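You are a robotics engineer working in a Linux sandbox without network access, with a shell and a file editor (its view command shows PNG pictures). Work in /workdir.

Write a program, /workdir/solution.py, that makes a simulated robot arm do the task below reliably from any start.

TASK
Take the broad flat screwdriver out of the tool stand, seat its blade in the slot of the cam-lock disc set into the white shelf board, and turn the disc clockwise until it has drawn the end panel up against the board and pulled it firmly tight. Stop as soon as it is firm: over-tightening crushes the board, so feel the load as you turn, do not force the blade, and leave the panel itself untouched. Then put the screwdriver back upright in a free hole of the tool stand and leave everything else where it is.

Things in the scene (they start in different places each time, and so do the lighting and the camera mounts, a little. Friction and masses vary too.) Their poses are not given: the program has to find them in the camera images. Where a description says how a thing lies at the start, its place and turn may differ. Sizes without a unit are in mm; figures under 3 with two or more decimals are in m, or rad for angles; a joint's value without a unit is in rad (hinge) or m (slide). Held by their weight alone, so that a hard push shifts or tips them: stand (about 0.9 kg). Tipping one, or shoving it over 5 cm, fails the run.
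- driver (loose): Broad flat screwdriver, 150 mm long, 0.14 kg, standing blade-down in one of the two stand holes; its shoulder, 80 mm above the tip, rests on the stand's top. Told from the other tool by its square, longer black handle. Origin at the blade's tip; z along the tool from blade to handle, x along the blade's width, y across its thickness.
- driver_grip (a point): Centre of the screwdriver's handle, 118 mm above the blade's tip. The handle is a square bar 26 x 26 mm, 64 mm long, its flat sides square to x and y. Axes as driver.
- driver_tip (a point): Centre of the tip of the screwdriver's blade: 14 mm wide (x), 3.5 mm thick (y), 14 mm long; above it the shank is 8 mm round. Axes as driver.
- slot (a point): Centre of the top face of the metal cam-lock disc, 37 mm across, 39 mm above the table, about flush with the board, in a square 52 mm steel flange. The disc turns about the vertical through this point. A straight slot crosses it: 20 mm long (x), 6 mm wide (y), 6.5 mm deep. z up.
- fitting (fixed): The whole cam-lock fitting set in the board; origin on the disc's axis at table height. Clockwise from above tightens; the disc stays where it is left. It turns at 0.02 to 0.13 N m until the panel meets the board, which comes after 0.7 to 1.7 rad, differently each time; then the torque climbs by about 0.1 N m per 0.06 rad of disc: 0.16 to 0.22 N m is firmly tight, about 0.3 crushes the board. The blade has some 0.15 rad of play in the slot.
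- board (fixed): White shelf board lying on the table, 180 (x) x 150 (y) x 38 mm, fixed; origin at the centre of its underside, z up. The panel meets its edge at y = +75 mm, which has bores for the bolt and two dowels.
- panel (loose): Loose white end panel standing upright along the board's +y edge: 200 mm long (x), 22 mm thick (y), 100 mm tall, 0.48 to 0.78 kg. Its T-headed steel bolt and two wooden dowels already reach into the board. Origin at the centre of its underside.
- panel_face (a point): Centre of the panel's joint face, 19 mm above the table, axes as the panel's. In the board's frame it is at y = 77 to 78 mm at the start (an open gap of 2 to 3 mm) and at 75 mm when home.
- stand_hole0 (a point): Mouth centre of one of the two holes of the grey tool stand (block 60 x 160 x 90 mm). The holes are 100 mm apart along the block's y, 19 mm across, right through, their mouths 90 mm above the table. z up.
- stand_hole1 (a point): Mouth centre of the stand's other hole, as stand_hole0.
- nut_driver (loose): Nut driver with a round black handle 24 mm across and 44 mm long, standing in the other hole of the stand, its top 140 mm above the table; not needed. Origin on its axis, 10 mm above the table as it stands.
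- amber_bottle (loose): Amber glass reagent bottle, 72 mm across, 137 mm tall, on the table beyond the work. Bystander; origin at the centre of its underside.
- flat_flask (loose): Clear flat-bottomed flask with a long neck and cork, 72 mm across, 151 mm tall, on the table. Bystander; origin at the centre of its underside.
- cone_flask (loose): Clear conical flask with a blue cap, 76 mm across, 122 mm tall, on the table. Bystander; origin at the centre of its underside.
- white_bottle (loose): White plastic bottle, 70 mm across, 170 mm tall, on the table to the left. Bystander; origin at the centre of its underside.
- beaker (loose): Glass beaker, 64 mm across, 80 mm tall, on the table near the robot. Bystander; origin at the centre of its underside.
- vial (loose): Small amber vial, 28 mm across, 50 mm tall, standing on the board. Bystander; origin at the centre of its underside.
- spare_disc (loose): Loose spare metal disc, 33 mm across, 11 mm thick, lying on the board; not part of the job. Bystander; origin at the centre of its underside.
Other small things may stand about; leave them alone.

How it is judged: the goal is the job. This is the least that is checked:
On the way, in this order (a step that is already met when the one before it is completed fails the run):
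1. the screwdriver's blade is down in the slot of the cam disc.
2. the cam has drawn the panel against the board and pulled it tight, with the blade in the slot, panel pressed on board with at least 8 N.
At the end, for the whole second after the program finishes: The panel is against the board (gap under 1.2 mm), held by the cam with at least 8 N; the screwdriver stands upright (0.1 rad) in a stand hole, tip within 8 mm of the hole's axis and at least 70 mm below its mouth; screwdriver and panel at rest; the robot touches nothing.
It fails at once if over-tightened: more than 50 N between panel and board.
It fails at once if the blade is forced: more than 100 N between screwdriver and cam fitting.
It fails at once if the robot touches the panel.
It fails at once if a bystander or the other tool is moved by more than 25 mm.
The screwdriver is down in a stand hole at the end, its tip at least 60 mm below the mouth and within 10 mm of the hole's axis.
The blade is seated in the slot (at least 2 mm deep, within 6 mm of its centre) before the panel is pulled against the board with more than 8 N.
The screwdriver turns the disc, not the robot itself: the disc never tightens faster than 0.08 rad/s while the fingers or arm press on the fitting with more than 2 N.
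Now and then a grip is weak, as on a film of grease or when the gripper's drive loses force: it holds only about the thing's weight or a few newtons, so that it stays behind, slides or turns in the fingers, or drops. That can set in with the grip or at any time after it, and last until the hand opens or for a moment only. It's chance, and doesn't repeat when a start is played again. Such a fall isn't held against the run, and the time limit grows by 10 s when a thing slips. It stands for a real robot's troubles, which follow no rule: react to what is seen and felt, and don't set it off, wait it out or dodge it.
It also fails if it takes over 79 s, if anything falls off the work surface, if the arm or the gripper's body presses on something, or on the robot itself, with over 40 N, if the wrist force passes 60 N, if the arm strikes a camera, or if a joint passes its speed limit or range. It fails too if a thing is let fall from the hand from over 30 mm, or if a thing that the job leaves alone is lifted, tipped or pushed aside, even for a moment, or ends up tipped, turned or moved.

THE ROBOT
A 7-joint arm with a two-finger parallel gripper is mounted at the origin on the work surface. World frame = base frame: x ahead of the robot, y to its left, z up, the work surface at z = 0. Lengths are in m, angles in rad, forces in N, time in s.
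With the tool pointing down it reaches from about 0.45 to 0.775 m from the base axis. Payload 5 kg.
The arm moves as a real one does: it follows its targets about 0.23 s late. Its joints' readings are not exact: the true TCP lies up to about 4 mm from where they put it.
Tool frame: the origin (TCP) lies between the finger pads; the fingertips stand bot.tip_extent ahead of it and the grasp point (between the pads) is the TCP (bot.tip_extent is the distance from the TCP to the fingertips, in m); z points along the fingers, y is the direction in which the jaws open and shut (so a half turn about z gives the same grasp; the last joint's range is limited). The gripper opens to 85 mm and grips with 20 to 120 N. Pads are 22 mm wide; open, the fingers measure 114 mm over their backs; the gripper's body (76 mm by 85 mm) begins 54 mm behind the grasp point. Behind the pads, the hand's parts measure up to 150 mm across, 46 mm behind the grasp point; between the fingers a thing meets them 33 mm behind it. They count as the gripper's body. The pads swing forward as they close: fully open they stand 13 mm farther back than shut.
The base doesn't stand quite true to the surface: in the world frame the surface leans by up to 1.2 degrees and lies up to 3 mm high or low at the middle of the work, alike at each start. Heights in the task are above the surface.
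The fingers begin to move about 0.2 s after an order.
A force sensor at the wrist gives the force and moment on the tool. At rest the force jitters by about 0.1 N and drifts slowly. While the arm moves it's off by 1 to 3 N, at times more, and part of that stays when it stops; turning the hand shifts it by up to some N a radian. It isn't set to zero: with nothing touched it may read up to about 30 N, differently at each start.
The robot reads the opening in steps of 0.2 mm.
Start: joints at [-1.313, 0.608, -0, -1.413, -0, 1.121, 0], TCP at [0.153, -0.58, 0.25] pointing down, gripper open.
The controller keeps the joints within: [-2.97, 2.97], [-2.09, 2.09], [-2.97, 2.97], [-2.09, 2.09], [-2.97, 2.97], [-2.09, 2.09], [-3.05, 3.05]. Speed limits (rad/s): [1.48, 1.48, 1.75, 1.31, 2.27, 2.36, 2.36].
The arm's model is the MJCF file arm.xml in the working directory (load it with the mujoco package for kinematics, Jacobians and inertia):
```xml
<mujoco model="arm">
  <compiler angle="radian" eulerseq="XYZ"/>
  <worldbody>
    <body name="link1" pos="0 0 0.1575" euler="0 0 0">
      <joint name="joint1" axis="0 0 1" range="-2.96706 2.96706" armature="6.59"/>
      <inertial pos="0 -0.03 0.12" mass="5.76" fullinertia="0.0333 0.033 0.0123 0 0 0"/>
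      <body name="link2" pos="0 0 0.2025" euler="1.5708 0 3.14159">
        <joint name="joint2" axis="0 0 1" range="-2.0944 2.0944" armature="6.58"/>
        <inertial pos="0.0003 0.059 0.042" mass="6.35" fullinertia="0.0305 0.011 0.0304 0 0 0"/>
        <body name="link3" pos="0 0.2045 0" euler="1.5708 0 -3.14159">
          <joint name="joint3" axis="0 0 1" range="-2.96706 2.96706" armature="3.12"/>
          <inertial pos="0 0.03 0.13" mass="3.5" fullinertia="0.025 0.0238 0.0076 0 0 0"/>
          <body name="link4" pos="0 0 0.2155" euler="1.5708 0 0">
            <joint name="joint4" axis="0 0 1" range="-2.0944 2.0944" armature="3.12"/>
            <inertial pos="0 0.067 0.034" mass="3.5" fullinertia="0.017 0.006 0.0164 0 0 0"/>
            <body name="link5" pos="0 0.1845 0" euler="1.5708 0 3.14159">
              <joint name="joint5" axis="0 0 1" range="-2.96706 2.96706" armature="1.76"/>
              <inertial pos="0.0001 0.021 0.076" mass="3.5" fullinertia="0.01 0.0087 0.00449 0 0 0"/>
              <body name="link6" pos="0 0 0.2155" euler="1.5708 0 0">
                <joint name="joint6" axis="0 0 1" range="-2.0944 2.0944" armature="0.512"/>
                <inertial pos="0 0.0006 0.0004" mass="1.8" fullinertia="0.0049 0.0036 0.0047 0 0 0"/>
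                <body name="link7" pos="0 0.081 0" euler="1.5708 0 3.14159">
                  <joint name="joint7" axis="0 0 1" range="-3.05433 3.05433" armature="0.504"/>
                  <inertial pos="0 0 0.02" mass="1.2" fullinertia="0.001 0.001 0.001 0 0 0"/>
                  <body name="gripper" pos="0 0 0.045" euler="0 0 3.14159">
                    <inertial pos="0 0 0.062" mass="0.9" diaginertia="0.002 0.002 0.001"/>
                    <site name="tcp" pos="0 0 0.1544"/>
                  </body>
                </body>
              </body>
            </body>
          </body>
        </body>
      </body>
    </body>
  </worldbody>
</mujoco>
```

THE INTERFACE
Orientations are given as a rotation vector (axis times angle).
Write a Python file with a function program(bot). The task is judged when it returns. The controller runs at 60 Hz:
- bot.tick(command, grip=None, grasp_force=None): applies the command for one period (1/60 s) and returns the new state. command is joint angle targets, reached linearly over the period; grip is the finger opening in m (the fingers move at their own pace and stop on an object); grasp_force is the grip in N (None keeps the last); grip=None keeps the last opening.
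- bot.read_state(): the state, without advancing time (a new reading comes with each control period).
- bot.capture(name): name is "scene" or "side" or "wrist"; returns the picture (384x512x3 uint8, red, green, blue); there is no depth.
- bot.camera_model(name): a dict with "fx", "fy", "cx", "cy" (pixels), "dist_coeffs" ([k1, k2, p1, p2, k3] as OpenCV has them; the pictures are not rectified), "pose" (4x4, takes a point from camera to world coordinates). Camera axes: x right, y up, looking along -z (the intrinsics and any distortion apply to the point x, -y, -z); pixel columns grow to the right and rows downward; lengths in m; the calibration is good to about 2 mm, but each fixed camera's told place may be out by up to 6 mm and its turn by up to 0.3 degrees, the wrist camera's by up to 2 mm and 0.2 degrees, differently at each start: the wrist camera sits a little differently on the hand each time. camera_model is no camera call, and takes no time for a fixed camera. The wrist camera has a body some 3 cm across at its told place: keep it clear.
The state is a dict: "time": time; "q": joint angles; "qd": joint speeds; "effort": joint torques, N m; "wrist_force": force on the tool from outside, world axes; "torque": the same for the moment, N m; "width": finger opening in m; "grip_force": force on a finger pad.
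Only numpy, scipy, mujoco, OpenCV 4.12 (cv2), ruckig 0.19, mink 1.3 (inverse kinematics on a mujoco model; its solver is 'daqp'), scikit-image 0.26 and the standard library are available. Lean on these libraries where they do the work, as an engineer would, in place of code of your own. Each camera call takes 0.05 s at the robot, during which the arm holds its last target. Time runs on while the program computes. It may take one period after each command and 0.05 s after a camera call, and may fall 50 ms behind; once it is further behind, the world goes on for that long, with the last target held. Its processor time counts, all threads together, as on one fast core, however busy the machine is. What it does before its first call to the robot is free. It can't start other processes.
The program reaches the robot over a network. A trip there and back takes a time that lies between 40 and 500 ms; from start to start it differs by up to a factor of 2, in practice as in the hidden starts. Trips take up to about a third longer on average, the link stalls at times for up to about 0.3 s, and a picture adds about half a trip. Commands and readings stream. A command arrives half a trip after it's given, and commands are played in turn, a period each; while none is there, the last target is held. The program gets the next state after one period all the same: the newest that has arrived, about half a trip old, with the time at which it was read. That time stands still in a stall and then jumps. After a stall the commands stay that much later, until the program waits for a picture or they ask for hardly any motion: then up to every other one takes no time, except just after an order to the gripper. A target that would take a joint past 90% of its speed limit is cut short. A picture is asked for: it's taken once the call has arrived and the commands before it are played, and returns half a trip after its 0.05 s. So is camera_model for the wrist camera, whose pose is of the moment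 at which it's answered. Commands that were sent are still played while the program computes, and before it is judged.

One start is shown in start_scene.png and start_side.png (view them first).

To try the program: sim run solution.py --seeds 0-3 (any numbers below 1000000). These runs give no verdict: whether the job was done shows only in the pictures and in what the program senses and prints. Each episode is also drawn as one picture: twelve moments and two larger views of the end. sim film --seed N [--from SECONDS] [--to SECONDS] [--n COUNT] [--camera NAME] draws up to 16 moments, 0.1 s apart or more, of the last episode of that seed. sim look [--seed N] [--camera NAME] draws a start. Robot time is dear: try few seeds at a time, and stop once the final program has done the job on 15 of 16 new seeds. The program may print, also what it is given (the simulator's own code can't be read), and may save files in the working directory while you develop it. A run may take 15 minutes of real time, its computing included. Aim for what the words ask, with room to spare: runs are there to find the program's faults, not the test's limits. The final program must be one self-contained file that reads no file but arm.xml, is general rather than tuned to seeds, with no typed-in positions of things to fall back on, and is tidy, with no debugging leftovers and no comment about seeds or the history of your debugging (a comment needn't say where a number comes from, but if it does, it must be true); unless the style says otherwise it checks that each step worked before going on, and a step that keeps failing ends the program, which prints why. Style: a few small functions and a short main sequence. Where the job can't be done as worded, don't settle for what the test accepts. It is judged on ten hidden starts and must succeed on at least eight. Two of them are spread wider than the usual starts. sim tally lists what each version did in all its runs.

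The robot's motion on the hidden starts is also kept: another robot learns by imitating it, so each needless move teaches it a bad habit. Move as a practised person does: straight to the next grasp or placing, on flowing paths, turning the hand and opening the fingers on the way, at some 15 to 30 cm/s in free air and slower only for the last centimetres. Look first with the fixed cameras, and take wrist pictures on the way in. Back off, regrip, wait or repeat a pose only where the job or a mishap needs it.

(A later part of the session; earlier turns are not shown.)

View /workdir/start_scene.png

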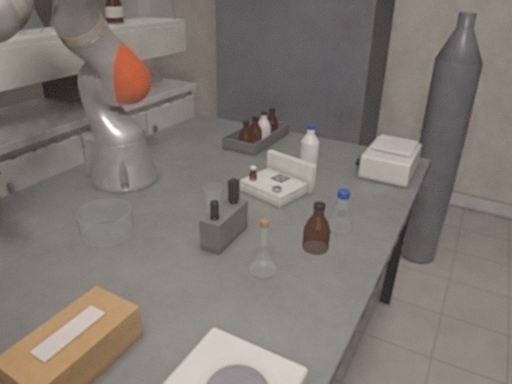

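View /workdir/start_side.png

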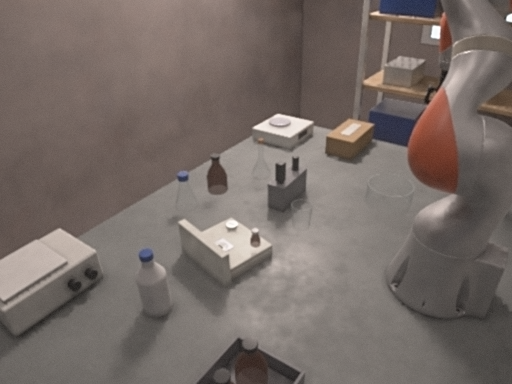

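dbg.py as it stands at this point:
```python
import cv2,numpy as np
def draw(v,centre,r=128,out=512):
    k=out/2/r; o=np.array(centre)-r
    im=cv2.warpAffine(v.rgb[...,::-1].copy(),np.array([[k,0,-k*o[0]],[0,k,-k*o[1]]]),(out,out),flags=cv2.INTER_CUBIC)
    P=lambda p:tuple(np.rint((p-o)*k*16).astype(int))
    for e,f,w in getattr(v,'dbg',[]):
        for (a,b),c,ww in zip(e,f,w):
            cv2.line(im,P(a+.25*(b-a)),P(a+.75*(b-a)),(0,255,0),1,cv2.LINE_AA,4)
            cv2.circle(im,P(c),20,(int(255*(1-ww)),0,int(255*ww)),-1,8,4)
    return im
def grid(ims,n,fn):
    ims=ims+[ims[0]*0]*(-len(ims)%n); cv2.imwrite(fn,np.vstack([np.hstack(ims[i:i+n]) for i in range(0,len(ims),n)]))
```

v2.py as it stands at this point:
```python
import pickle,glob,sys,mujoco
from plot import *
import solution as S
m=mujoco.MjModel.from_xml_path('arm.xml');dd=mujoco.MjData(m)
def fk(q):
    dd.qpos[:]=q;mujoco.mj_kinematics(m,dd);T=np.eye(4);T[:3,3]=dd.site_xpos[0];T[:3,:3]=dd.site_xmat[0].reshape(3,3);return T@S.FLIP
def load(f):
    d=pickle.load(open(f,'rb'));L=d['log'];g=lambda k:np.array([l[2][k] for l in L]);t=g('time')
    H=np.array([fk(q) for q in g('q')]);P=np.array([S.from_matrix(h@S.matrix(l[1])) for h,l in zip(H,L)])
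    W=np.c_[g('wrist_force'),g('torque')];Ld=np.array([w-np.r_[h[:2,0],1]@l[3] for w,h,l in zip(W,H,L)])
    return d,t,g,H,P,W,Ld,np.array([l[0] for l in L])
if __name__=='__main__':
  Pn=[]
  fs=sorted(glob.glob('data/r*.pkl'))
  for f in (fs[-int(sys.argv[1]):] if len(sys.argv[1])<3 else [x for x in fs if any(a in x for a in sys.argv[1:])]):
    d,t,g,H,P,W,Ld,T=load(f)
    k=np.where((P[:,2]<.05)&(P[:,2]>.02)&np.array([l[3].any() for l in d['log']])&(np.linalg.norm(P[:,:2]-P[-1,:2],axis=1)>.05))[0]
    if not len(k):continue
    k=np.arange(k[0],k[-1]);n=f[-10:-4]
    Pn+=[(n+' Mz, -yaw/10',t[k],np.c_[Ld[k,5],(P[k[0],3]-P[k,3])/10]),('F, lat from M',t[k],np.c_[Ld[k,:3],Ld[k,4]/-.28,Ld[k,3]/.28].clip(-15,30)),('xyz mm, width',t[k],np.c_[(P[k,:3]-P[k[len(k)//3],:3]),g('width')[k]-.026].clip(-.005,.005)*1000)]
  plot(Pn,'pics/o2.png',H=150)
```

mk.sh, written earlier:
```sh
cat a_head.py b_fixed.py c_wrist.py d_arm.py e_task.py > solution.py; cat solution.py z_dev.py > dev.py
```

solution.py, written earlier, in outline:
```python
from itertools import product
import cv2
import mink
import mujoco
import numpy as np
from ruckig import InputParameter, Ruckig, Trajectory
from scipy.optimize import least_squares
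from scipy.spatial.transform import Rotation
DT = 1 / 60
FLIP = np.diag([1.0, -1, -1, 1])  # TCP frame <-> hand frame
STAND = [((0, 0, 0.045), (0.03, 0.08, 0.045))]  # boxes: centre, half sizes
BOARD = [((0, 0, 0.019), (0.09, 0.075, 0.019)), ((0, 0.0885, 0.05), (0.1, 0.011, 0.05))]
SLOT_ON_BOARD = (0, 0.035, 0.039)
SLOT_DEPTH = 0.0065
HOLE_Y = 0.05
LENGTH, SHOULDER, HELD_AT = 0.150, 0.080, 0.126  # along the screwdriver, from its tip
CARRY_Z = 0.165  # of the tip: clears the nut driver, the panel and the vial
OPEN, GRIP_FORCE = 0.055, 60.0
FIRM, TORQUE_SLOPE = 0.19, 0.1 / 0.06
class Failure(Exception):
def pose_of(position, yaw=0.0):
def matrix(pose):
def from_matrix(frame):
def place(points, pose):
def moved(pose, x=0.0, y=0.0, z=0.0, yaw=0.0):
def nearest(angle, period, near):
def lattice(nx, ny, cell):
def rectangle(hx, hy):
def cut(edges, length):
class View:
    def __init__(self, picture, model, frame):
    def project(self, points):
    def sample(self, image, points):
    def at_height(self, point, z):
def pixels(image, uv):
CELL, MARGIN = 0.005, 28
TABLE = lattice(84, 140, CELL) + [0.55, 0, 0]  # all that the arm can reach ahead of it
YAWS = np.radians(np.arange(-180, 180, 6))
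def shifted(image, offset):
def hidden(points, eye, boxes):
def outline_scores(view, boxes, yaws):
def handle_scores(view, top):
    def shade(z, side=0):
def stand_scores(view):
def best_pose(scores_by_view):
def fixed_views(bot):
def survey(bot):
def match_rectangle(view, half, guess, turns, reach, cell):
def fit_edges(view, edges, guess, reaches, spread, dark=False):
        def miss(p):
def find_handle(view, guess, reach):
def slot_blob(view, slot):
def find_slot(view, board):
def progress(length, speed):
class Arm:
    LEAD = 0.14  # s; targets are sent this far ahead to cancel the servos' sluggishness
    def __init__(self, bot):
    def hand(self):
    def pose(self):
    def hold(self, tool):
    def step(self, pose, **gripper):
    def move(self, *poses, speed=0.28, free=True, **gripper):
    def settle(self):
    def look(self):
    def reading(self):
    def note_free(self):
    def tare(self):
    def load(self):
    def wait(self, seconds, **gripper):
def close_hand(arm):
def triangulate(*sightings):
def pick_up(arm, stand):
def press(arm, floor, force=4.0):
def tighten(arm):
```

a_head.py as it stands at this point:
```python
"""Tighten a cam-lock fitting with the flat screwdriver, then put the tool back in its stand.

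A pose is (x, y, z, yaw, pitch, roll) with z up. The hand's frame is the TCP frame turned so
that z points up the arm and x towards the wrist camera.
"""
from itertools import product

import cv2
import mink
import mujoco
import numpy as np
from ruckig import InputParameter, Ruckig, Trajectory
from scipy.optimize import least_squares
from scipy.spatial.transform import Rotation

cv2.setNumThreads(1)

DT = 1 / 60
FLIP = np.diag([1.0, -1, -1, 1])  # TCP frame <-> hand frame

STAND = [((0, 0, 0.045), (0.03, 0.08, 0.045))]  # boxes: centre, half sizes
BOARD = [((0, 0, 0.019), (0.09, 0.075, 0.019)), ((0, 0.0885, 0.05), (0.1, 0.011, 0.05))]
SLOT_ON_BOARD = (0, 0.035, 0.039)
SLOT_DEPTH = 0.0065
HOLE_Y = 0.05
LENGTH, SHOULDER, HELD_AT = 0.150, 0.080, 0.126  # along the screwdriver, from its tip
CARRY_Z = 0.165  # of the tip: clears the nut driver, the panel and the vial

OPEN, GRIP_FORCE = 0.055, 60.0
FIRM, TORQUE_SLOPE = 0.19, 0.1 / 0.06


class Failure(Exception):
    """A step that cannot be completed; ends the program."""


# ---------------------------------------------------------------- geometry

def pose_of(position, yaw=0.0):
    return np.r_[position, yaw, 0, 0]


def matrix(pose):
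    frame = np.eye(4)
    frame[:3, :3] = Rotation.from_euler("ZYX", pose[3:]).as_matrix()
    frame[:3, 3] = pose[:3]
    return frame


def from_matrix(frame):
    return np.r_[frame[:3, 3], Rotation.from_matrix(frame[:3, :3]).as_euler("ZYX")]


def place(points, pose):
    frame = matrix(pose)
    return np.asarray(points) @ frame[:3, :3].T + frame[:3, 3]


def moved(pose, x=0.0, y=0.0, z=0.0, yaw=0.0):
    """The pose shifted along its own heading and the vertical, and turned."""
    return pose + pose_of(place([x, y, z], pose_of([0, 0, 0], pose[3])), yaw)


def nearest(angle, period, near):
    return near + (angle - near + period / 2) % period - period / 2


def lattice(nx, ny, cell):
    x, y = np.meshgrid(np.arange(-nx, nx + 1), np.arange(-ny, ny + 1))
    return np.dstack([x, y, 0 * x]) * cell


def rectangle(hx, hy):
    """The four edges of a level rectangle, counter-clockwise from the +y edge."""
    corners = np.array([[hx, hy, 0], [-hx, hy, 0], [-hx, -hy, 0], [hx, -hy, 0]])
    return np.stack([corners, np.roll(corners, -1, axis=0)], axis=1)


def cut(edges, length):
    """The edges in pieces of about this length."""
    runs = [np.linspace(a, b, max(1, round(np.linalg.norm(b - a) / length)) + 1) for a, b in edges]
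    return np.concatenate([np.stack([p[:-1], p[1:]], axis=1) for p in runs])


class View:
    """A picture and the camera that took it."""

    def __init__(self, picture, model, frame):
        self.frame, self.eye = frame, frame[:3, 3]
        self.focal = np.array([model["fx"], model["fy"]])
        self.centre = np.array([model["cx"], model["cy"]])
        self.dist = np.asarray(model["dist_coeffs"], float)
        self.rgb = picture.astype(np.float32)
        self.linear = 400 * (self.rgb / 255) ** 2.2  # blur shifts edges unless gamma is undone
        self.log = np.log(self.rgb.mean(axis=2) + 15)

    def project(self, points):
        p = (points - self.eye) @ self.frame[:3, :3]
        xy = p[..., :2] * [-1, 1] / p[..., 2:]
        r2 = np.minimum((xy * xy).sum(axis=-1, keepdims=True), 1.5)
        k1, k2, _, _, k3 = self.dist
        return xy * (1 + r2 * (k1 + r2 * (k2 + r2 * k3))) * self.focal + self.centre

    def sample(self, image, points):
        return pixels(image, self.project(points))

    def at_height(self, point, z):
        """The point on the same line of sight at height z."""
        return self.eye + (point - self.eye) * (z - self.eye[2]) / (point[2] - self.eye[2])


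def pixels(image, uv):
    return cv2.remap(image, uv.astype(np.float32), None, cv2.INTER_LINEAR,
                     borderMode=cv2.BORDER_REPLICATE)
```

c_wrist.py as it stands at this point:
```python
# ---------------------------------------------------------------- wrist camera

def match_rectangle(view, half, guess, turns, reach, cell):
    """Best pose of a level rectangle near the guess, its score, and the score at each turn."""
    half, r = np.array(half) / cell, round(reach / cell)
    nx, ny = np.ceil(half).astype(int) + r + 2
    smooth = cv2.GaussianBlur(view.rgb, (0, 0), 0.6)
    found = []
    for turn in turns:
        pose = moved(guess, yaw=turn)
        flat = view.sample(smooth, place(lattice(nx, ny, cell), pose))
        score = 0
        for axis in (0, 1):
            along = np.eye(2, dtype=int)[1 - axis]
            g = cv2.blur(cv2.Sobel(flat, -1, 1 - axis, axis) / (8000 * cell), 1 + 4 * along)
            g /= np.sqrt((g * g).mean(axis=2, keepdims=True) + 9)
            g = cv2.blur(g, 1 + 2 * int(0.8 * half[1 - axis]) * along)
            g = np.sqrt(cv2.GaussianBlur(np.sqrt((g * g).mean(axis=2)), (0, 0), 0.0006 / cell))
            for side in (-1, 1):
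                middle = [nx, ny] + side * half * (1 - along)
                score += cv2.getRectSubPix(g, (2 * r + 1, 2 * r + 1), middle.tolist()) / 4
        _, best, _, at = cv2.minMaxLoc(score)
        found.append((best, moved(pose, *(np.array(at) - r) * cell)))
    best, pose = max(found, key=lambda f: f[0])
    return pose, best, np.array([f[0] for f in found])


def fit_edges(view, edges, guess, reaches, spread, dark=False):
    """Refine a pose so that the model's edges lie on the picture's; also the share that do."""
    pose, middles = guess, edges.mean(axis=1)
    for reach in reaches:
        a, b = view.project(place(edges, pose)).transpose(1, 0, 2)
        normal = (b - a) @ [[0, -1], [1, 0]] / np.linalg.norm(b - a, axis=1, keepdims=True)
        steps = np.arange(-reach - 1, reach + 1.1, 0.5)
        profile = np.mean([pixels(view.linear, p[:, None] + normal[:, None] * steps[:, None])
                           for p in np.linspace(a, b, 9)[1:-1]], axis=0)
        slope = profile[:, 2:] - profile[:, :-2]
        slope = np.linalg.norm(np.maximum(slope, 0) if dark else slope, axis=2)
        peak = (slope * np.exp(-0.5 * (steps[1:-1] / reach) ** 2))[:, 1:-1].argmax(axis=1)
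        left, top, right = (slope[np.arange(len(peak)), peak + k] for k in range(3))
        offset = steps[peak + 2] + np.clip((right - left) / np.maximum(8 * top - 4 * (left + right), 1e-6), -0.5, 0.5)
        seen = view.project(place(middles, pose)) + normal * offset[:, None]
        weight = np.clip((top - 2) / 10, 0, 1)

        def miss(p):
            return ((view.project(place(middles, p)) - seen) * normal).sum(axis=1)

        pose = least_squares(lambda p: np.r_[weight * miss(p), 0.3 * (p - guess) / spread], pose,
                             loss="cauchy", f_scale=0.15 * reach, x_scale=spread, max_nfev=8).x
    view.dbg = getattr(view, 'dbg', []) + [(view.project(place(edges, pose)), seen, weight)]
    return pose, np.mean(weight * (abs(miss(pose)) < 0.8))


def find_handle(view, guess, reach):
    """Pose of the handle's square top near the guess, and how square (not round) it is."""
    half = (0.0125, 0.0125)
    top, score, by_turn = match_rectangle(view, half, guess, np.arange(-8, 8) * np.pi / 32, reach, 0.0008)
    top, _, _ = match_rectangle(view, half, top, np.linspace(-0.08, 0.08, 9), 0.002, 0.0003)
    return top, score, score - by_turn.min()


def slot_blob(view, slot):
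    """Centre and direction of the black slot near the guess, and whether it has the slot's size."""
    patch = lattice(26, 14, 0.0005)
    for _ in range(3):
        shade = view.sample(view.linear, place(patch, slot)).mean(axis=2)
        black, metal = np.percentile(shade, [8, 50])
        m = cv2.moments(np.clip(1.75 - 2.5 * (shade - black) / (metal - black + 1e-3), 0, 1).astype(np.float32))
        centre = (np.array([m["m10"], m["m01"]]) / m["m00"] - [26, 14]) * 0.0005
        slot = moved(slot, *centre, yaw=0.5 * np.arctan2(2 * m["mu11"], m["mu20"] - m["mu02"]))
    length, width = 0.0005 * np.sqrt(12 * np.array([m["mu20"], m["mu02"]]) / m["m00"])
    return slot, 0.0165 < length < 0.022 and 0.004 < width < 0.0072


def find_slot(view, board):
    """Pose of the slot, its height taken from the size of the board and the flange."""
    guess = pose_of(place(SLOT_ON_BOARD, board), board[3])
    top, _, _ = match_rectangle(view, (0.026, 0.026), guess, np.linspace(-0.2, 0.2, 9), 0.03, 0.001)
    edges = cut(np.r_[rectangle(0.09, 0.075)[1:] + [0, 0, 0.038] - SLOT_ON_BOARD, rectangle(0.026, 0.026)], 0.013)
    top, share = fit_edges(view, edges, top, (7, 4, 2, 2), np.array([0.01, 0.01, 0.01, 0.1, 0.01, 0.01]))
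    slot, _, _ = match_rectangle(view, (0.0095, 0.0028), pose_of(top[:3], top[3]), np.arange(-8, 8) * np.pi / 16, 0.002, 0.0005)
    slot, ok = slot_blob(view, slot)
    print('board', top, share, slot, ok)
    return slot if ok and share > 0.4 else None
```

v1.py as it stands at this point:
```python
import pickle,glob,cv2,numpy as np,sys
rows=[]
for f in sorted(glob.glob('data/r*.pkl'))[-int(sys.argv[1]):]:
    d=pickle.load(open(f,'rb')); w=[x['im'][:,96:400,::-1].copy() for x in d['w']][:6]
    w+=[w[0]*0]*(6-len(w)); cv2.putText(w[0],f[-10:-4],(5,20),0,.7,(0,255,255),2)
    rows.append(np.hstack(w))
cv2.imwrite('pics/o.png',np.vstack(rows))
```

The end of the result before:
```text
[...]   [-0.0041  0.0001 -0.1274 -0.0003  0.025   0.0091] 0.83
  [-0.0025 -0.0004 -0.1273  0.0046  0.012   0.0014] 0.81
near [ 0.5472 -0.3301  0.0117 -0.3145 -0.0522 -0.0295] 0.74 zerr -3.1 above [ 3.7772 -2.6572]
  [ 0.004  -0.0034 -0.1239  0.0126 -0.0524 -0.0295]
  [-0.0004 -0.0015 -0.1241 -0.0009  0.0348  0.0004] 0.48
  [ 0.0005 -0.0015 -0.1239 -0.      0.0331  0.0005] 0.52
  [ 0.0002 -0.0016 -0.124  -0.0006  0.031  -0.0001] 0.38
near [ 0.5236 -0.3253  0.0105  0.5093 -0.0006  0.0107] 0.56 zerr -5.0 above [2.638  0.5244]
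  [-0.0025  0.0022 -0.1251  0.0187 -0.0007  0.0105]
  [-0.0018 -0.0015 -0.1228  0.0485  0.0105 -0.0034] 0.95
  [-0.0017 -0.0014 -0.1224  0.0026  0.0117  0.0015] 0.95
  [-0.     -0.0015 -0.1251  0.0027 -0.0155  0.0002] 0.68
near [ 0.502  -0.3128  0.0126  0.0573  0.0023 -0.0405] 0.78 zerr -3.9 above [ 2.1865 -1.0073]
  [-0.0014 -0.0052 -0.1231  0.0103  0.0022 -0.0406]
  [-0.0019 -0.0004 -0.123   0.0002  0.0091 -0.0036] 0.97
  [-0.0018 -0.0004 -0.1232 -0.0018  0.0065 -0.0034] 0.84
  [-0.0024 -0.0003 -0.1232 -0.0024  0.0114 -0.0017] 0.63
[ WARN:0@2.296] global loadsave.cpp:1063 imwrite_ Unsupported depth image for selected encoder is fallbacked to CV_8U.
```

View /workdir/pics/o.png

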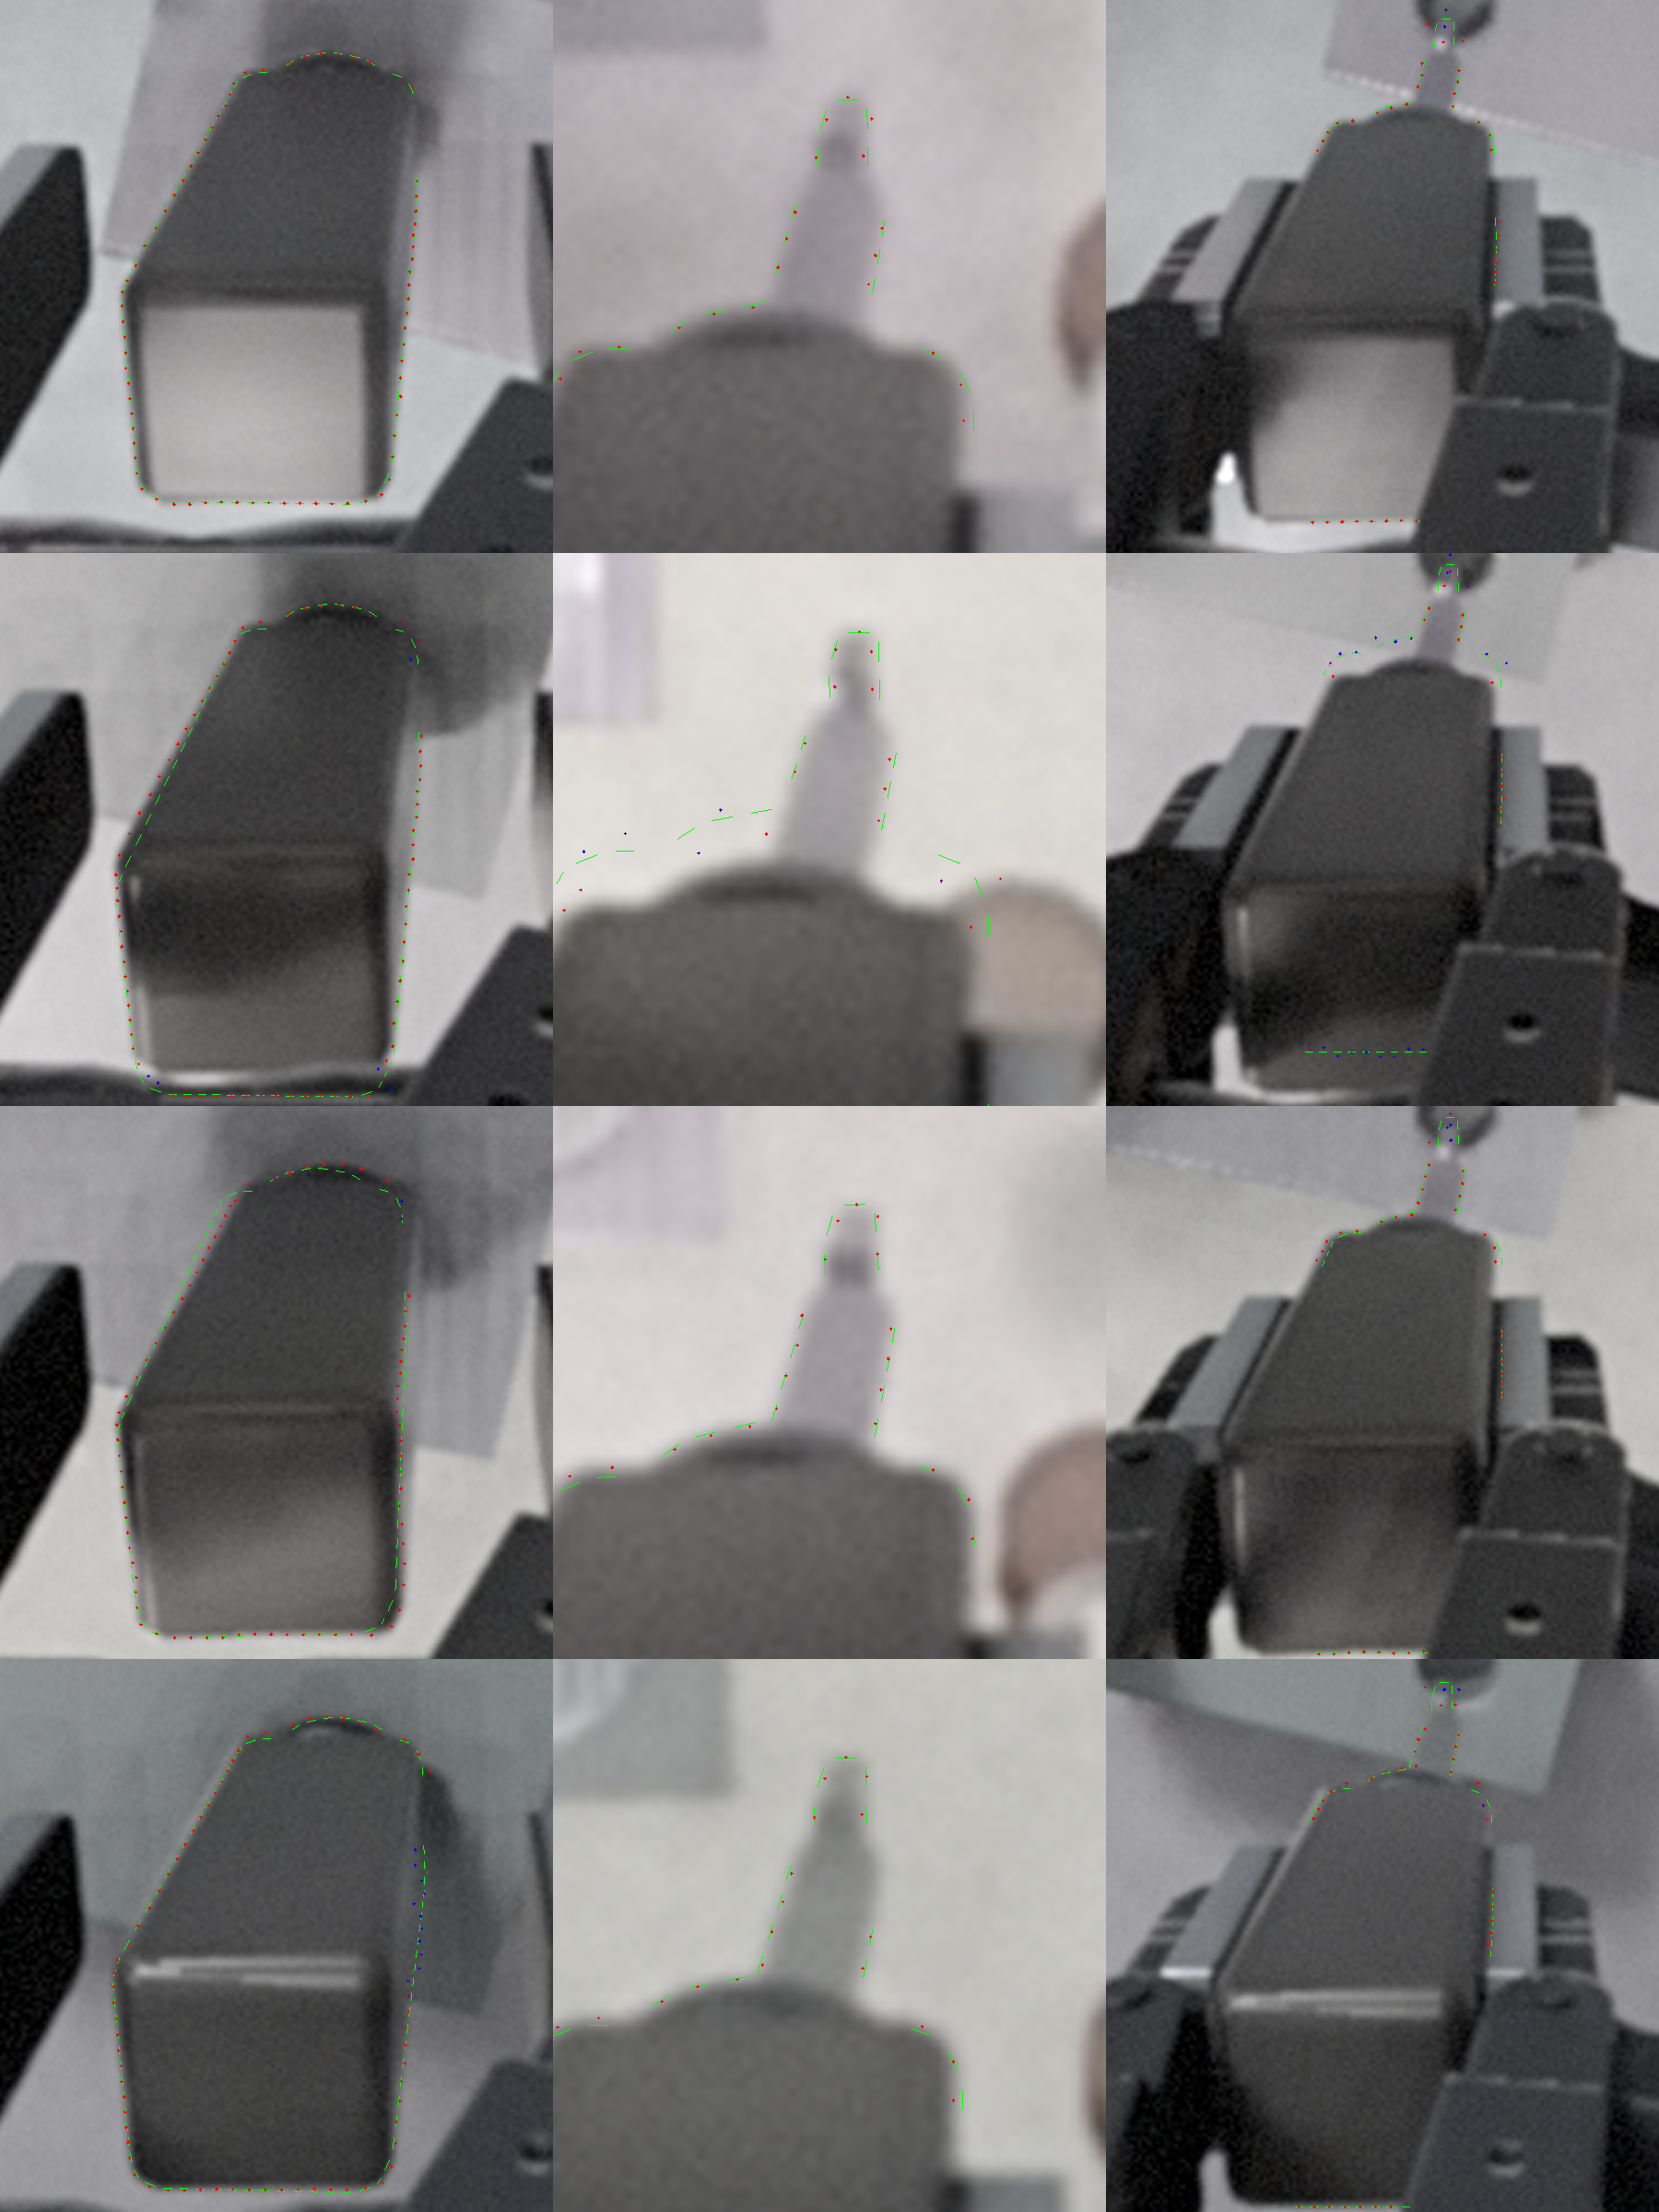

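```bash
cd /workdir; python - <<'E'
s=open('a_head.py').read()
s=s.replace("0.150, 0.080, 0.126","0.150, 0.080, 0.130").replace("CARRY_Z = 0.165","CARRY_Z = 0.17").replace("FIRM, TORQUE_SLOPE = 0.19, 0.1 / 0.06","""FIRM = 0.19  # N m
WIND_UP = 1.1  # N m per rad of hand once the panel is home: cam and grip give in series""")
s=s.replace('''ends the program."""
''','''ends the program."""


class Dropped(Exception):
    """The screwdriver is no longer between the fingers."""
''')
s=s.replace('''class View:''','''def cylinder(radius, low, high):
    angles = np.linspace(0, 2 * np.pi, 16, endpoint=False)
    return np.array([[radius * np.cos(a), radius * np.sin(a), z] for a in angles for z in (low, high)])


def block(hx, hy, low, high, rounding=0.0):
    ball = np.array([v / np.linalg.norm(v) for v in product((0.0, 1.0), repeat=3) if any(v)])
    corner = np.array([hx, hy, (high - low) / 2]) + rounding * (ball - 1)
    signs = np.array(list(product((-1, 1), repeat=3)))
    return (signs[:, None] * corner).reshape(-1, 3) + [0, 0, (low + high) / 2]


# The screwdriver's convex parts, about the point at which it is gripped.
HANDLE, COLLAR, SHANK, BLADE, BLADE_ACROSS = (part - [0, 0, HELD_AT] for part in (
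    block(0.013, 0.013, 0.086, LENGTH, 0.003), cylinder(0.013, SHOULDER, 0.086),
    cylinder(0.004, 0.014, SHOULDER), block(0.007, 0.00175, 0, 0.014), block(0.00175, 0.007, 0, 0.014)))


class View:''')
open('a_head.py','w').write(s)
s=open('c_wrist.py').read()
a=s.index("        pose = least_squares");b=s.index("    view.dbg")
s=s[:a]+'''        soft = 0.3 * reach
        pose = least_squares(lambda p: np.r_[weight * soft * np.arctan(miss(p) / soft), (p - guess) / spread],
                             pose, x_scale=spread, max_nfev=6).x
'''+s[b:]
s=s.replace("def find_handle",'''def outline(view, parts, pose):
    """Short pieces of the silhouette of a body made of convex parts, in the body's frame."""
    corners = [view.project(place(part, pose)).astype(np.float32) for part in parts]
    hulls = [cv2.convexHull(uv, returnPoints=False)[:, 0] for uv in corners]
    pieces = []
    for k, (part, uv, hull) in enumerate(zip(parts, corners, hulls)):
        others = [corners[n][hulls[n]] for n in range(len(parts)) if n != k]
        for i, j in zip(hull, np.roll(hull, -1)):
            run = np.linspace(part[i], part[j], round(np.linalg.norm(uv[i] - uv[j]) / 4) + 1)
            middles = view.project(place((run[:-1] + run[1:]) / 2, pose))
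            pieces += [run[n:n + 2] for n, middle in enumerate(middles)
                       if all(cv2.pointPolygonTest(o, middle.tolist(), True) < -1 for o in others)]
    return np.array(pieces)


def contrast(view, edges, pose):
    """How much lighter the picture is just outside these edges than just inside."""
    a, b = view.project(place(edges, pose)).transpose(1, 0, 2)
    normal = (b - a) @ [[0, -1], [1, 0]] / np.linalg.norm(b - a, axis=1, keepdims=True)
    inside, outside = pixels(view.log, (a + b) / 2 + np.array([-1.5 * normal, 1.5 * normal]))
    return np.clip(outside - inside, -0.1, 0.25).mean()


def find_handle''')
s=s.replace("def slot_blob",'''def fit_standing(view, above, top):
    """Pose of the grip point of the standing screwdriver, from close by; its size gives its height."""
    guesses = [moved(pose_of(above.at_height(top[:3], top[2] + dz), top[3]), z=HELD_AT - LENGTH + 0.001)
               for dz in np.arange(-0.012, 0.0121, 0.001)]
    edges = outline(view, (HANDLE, COLLAR), guesses[12])
    guess = max(guesses, key=lambda pose: contrast(view, edges, pose))
    return fit_edges(view, edges, guess, (5, 3, 2, 2), np.array([0.005, 0.005, 0.005, 0.03, 0.005, 0.005]), True)


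def held_outline(view, grip, blade=BLADE):
    """The part of the held screwdriver's silhouette that the fingers leave clear."""
    edges = outline(view, (HANDLE, COLLAR, SHANK, blade), grip)
    x, y, z = edges.mean(axis=1).T
    far_top = (x < -0.01) & (abs(y) < 0.007) & (z > LENGTH - HELD_AT - 0.003)
    return edges[far_top | ((x > -0.005) & (place(edges.mean(axis=1), grip)[:, 2] < -0.028))]


def fit_held(view, grip):
    """Pose of the grip point in the hand, searched for anew if it is not where it was."""
    spread = np.array([0.0005, 0.003, 0.002, 0.002, 0.02, 0.002])
    found, share = fit_edges(view, held_outline(view, grip), grip, (5, 3, 2, 2), spread, True)
    print('held', found, share)
    if share > 0.55:
        return found
    tries = []
    for pitch in np.arange(-0.5, 0.51, 0.025):
        poses = [np.r_[place([0, 0, slide], np.r_[grip[:2], 0, 0, pitch, 0]), 0, pitch, 0]
                 for slide in np.arange(-0.04, 0.016, 0.0015)]
        edges = held_outline(view, poses[20])
        tries += [(contrast(view, edges, pose), pose) for pose in poses]
    _, grip = max(tries, key=lambda t: t[0])
    found, share = fit_edges(view, held_outline(view, grip), grip, (5, 3, 2, 2), 3 * spread, True)
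    print('held again', grip, found, share)
    return found if share > 0.45 else None


def blade_lies_across(view, grip):
    """The square handle does not tell which way the blade faces."""
    scores = []
    for blade in (BLADE, BLADE_ACROSS):
        edges = held_outline(view, grip, blade)
        scores.append(contrast(view, edges[edges[:, :, 2].max(axis=1) < 0.0141 - HELD_AT], grip))
    print('blade', scores)
    return scores[1] > scores[0] + 0.02


def find_hole(view, mouth):
    rim = cylinder(0.0095, 0, 0)[::2]
    edges = np.stack([rim, np.roll(rim, -1, axis=0)], axis=1)
    found, share = fit_edges(view, edges, mouth, (5, 3, 2), np.array([0.004, 0.004, 1e-4, 1e-3, 1e-3, 1e-3]))
    print('hole', found - mouth, share)
    return pose_of(found[:3], mouth[3]) if share > 0.6 else mouth


def slot_blob''')
s=s.replace("np.array([0.01, 0.01, 0.01, 0.1, 0.01, 0.01])","np.array([0.01, 0.01, 0.01, 0.1, 0.002, 0.002])")
open('c_wrist.py','w').write(s)
E
sh mk.sh; cat > t6.py <<'E'
import pickle,glob,sys,time,io,contextlib
import solution as S
from solution import *
from dbg import *
from v2 import load
np.set_printoptions(precision=4,suppress=True,linewidth=200)
ims=[]
for f,bot in zip(sorted(glob.glob('data/r*.pkl')),(1,1,0,1)):
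    d,t,g,H,P,Wr,Ld,T=load(f);W=d['w'];V=[View(w['im'],w['m'],w['frame']) for w in W];print()
    guess=moved(from_matrix(W[0]['hand']),x=.015,z=-.085);t0=time.process_time()
    top,a,b=find_handle(V[0],guess,.03)
    o=[find_handle(V[0],moved(guess,y=y,z=-.0),.03)[1:] for y in(-.1,.1)];print('sq',a,b,np.round(o,2))
    p,q=fit_standing(V[1],V[0],top)
    G=from_matrix(np.linalg.inv(W[1]['hand'])@matrix(p));print(p,q,G,time.process_time()-t0);G*=[1,0,1,0,0,0]
    ims+=[draw(V[1],(210,260),70,500)]
    z0=G[2]
    for k in(2,3,4):
        v=View(W[k]['im'],W[k]['m'],W[k]['mount']);t0=time.process_time();G2=fit_held(v,G);print('   tip',place([0,0,-HELD_AT],G2),time.process_time()-t0)
        if k==2:G=G2;blade_lies_across(v,G);ims+=[draw(v,(230,200),30,500)]
    sl=find_slot(V[2],moved(from_matrix(W[2]['hand']),y=.015)*[1,1,0,1,0,0]);ims+=[draw(V[2],(230,150),110,500)]
    k=np.where((t>W[3]['state']['time'])&(Ld[:,2]>3)&np.array([l[3].any() for l in d['log']]))[0][0]
    print('top depth error mm',1000*(sl[2]-(H[k,2,3]+z0-HELD_AT)-.0065*bot-.0002),1000*(sl[2]-(H[k,2,3]+G[2]-HELD_AT)-.0065*bot-.0002))
    h=from_matrix(W[1]['hand']@matrix(G*[1,0,1,0,0,0]));find_hole(V[4],pose_of(place([0,0,SHOULDER-HELD_AT],h),h[3]));ims+=[draw(V[4],(230,180),30,500)]
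grid(ims,4,'pics/o.png')
E
python t6.py
```

View /workdir/pics/o.png

```text

sq 0.9649296998977661 0.22262859344482422 [[0.83 0.05]
 [0.61 0.11]]
[ 0.5205 -0.1562  0.1376  0.3447  0.0038 -0.0077] 0.77712494 [-0.0017  0.0007  0.0019  0.01    0.0037 -0.0077] 0.33109278499999983
held [-0.0017 -0.0003  0.001   0.      0.0126  0.0002] 0.9411765
   tip [-0.0034 -0.0003 -0.129 ] 0.03413251899999992
blade [np.float32(0.20213556), np.float32(0.0036437777)]
held [-0.0018 -0.0002  0.001   0.0001  0.0167  0.0005] 0.76985276
   tip [-0.0039 -0.0002 -0.129 ] 0.03230559200000016
held [-0.0018 -0.0003  0.0012  0.0001  0.0102  0.0003] 0.8125
   tip [-0.0031 -0.0002 -0.1288] 0.033395678000000206
board [ 0.6794  0.057   0.0349 -0.2978  0.0002 -0.0001] 0.8532148 [ 0.6794  0.0569  0.0349 -0.3472  0.      0.    ] True
top depth error mm 2.0740127527601646 2.9844315541261897
hole [-0.0003  0.0008  0.     -0.      0.      0.    ] 0.4375

sq 0.9705075025558472 0.21666765213012695 [[0.48 0.11]
 [0.88 0.03]]
[ 0.5444 -0.3254  0.1417 -0.3239  0.0021 -0.0067] 0.6060093 [-0.0003  0.0002  0.0061  0.0031  0.002  -0.0068] 0.30128730800000003
held [-0.0003 -0.001   0.0056  0.      0.0091 -0.    ] 0.7878788
   tip [-0.0015 -0.001  -0.1244] 0.03480209700000003
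blade [np.float32(0.22804269), np.float32(0.017427126)]
held [-0.0004 -0.0009  0.0056  0.      0.0075 -0.0001] 0.7565443
   tip [-0.0014 -0.0009 -0.1244] 0.03176352400000004
held [-0.0004 -0.0009  0.0055  0.      0.0099 -0.    ] 0.65625
   tip [-0.0017 -0.0009 -0.1245] 0.033357199999999754
board [ 0.6228  0.0986  0.0329 -0.155  -0.0001 -0.    ] 0.7718667 [ 0.6219  0.0999  0.0329 -0.253   0.      0.    ] True
top depth error mm -0.9958500298185313 -0.5000076657575035
hole [ 0.0008 -0.0001  0.     -0.      0.      0.    ] 0.625

sq 0.9632042646408081 0.26605653762817383 [[0.62 0.08]
 [0.86 0.06]]
[ 0.5267 -0.3267  0.143   0.5165  0.0035 -0.0048] 0.70236415 [-0.0004 -0.0004  0.0073  0.0258  0.0034 -0.005 ] 0.31417208399999996
held [-0.0004 -0.0012  0.007   0.      0.0128 -0.0003] 0.90625
   tip [-0.0021 -0.0013 -0.123 ] 0.04291154199999969
blade [np.float32(0.21421795), np.float32(0.01658053)]
held [-0.0005 -0.0012  0.0069  0.0001  0.0127 -0.0002] 0.90625
   tip [-0.0022 -0.0013 -0.1231] 0.03375026300000039
held [-0.0004 -0.001   0.0069  0.0001  0.0146 -0.0004] 0.8125
   tip [-0.0023 -0.0011 -0.1231] 0.03854903299999979
board [ 0.5897  0.1664  0.0375 -0.092   0.0001 -0.0001] 0.74374515 [ 0.5907  0.1663  0.0375 -0.1964  0.      0.    ] True
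top depth error mm 3.2285512491328134 3.606247941930005
hole [-0.0007  0.0003  0.     -0.      0.      0.    ] 0.4375

sq 0.9017671942710876 0.23286586999893188 [[0.58 0.09]
 [0.88 0.05]]
[ 0.5024 -0.3073  0.1425  0.0529  0.0021 -0.0028] 0.6121931 [-0.0009  0.0003  0.0069  0.0059  0.002  -0.0029] 0.3319081289999999
held [-0.0009 -0.0002  0.0065  0.      0.0085 -0.0003] 0.93939394
   tip [-0.002  -0.0002 -0.1235] 0.03668560399999965
blade [np.float32(0.22872372), np.float32(0.012114525)]
held [-0.0009 -0.0003  0.0064 -0.      0.0075 -0.0005] 0.8463742
   tip [-0.0019 -0.0003 -0.1236] 0.0398621170000002
held [-0.0009 -0.0005  0.0064  0.      0.0089 -0.0003] 0.7282174
   tip [-0.0021 -0.0005 -0.1236] 0.03418568500000063
board [ 0.6129  0.1234  0.039  -0.194  -0.0001  0.    ] 0.79333943 [ 0.6138  0.1236  0.039  -0.2407  0.      0.    ] True
top depth error mm 4.455498902003001 4.816760180793021
hole [ 0.0005  0.0001  0.     -0.      0.      0.    ] 0.5
[ WARN:0@4.343] global loadsave.cpp:1063 imwrite_ Unsupported depth image for selected encoder is fallbacked to CV_8U.
```

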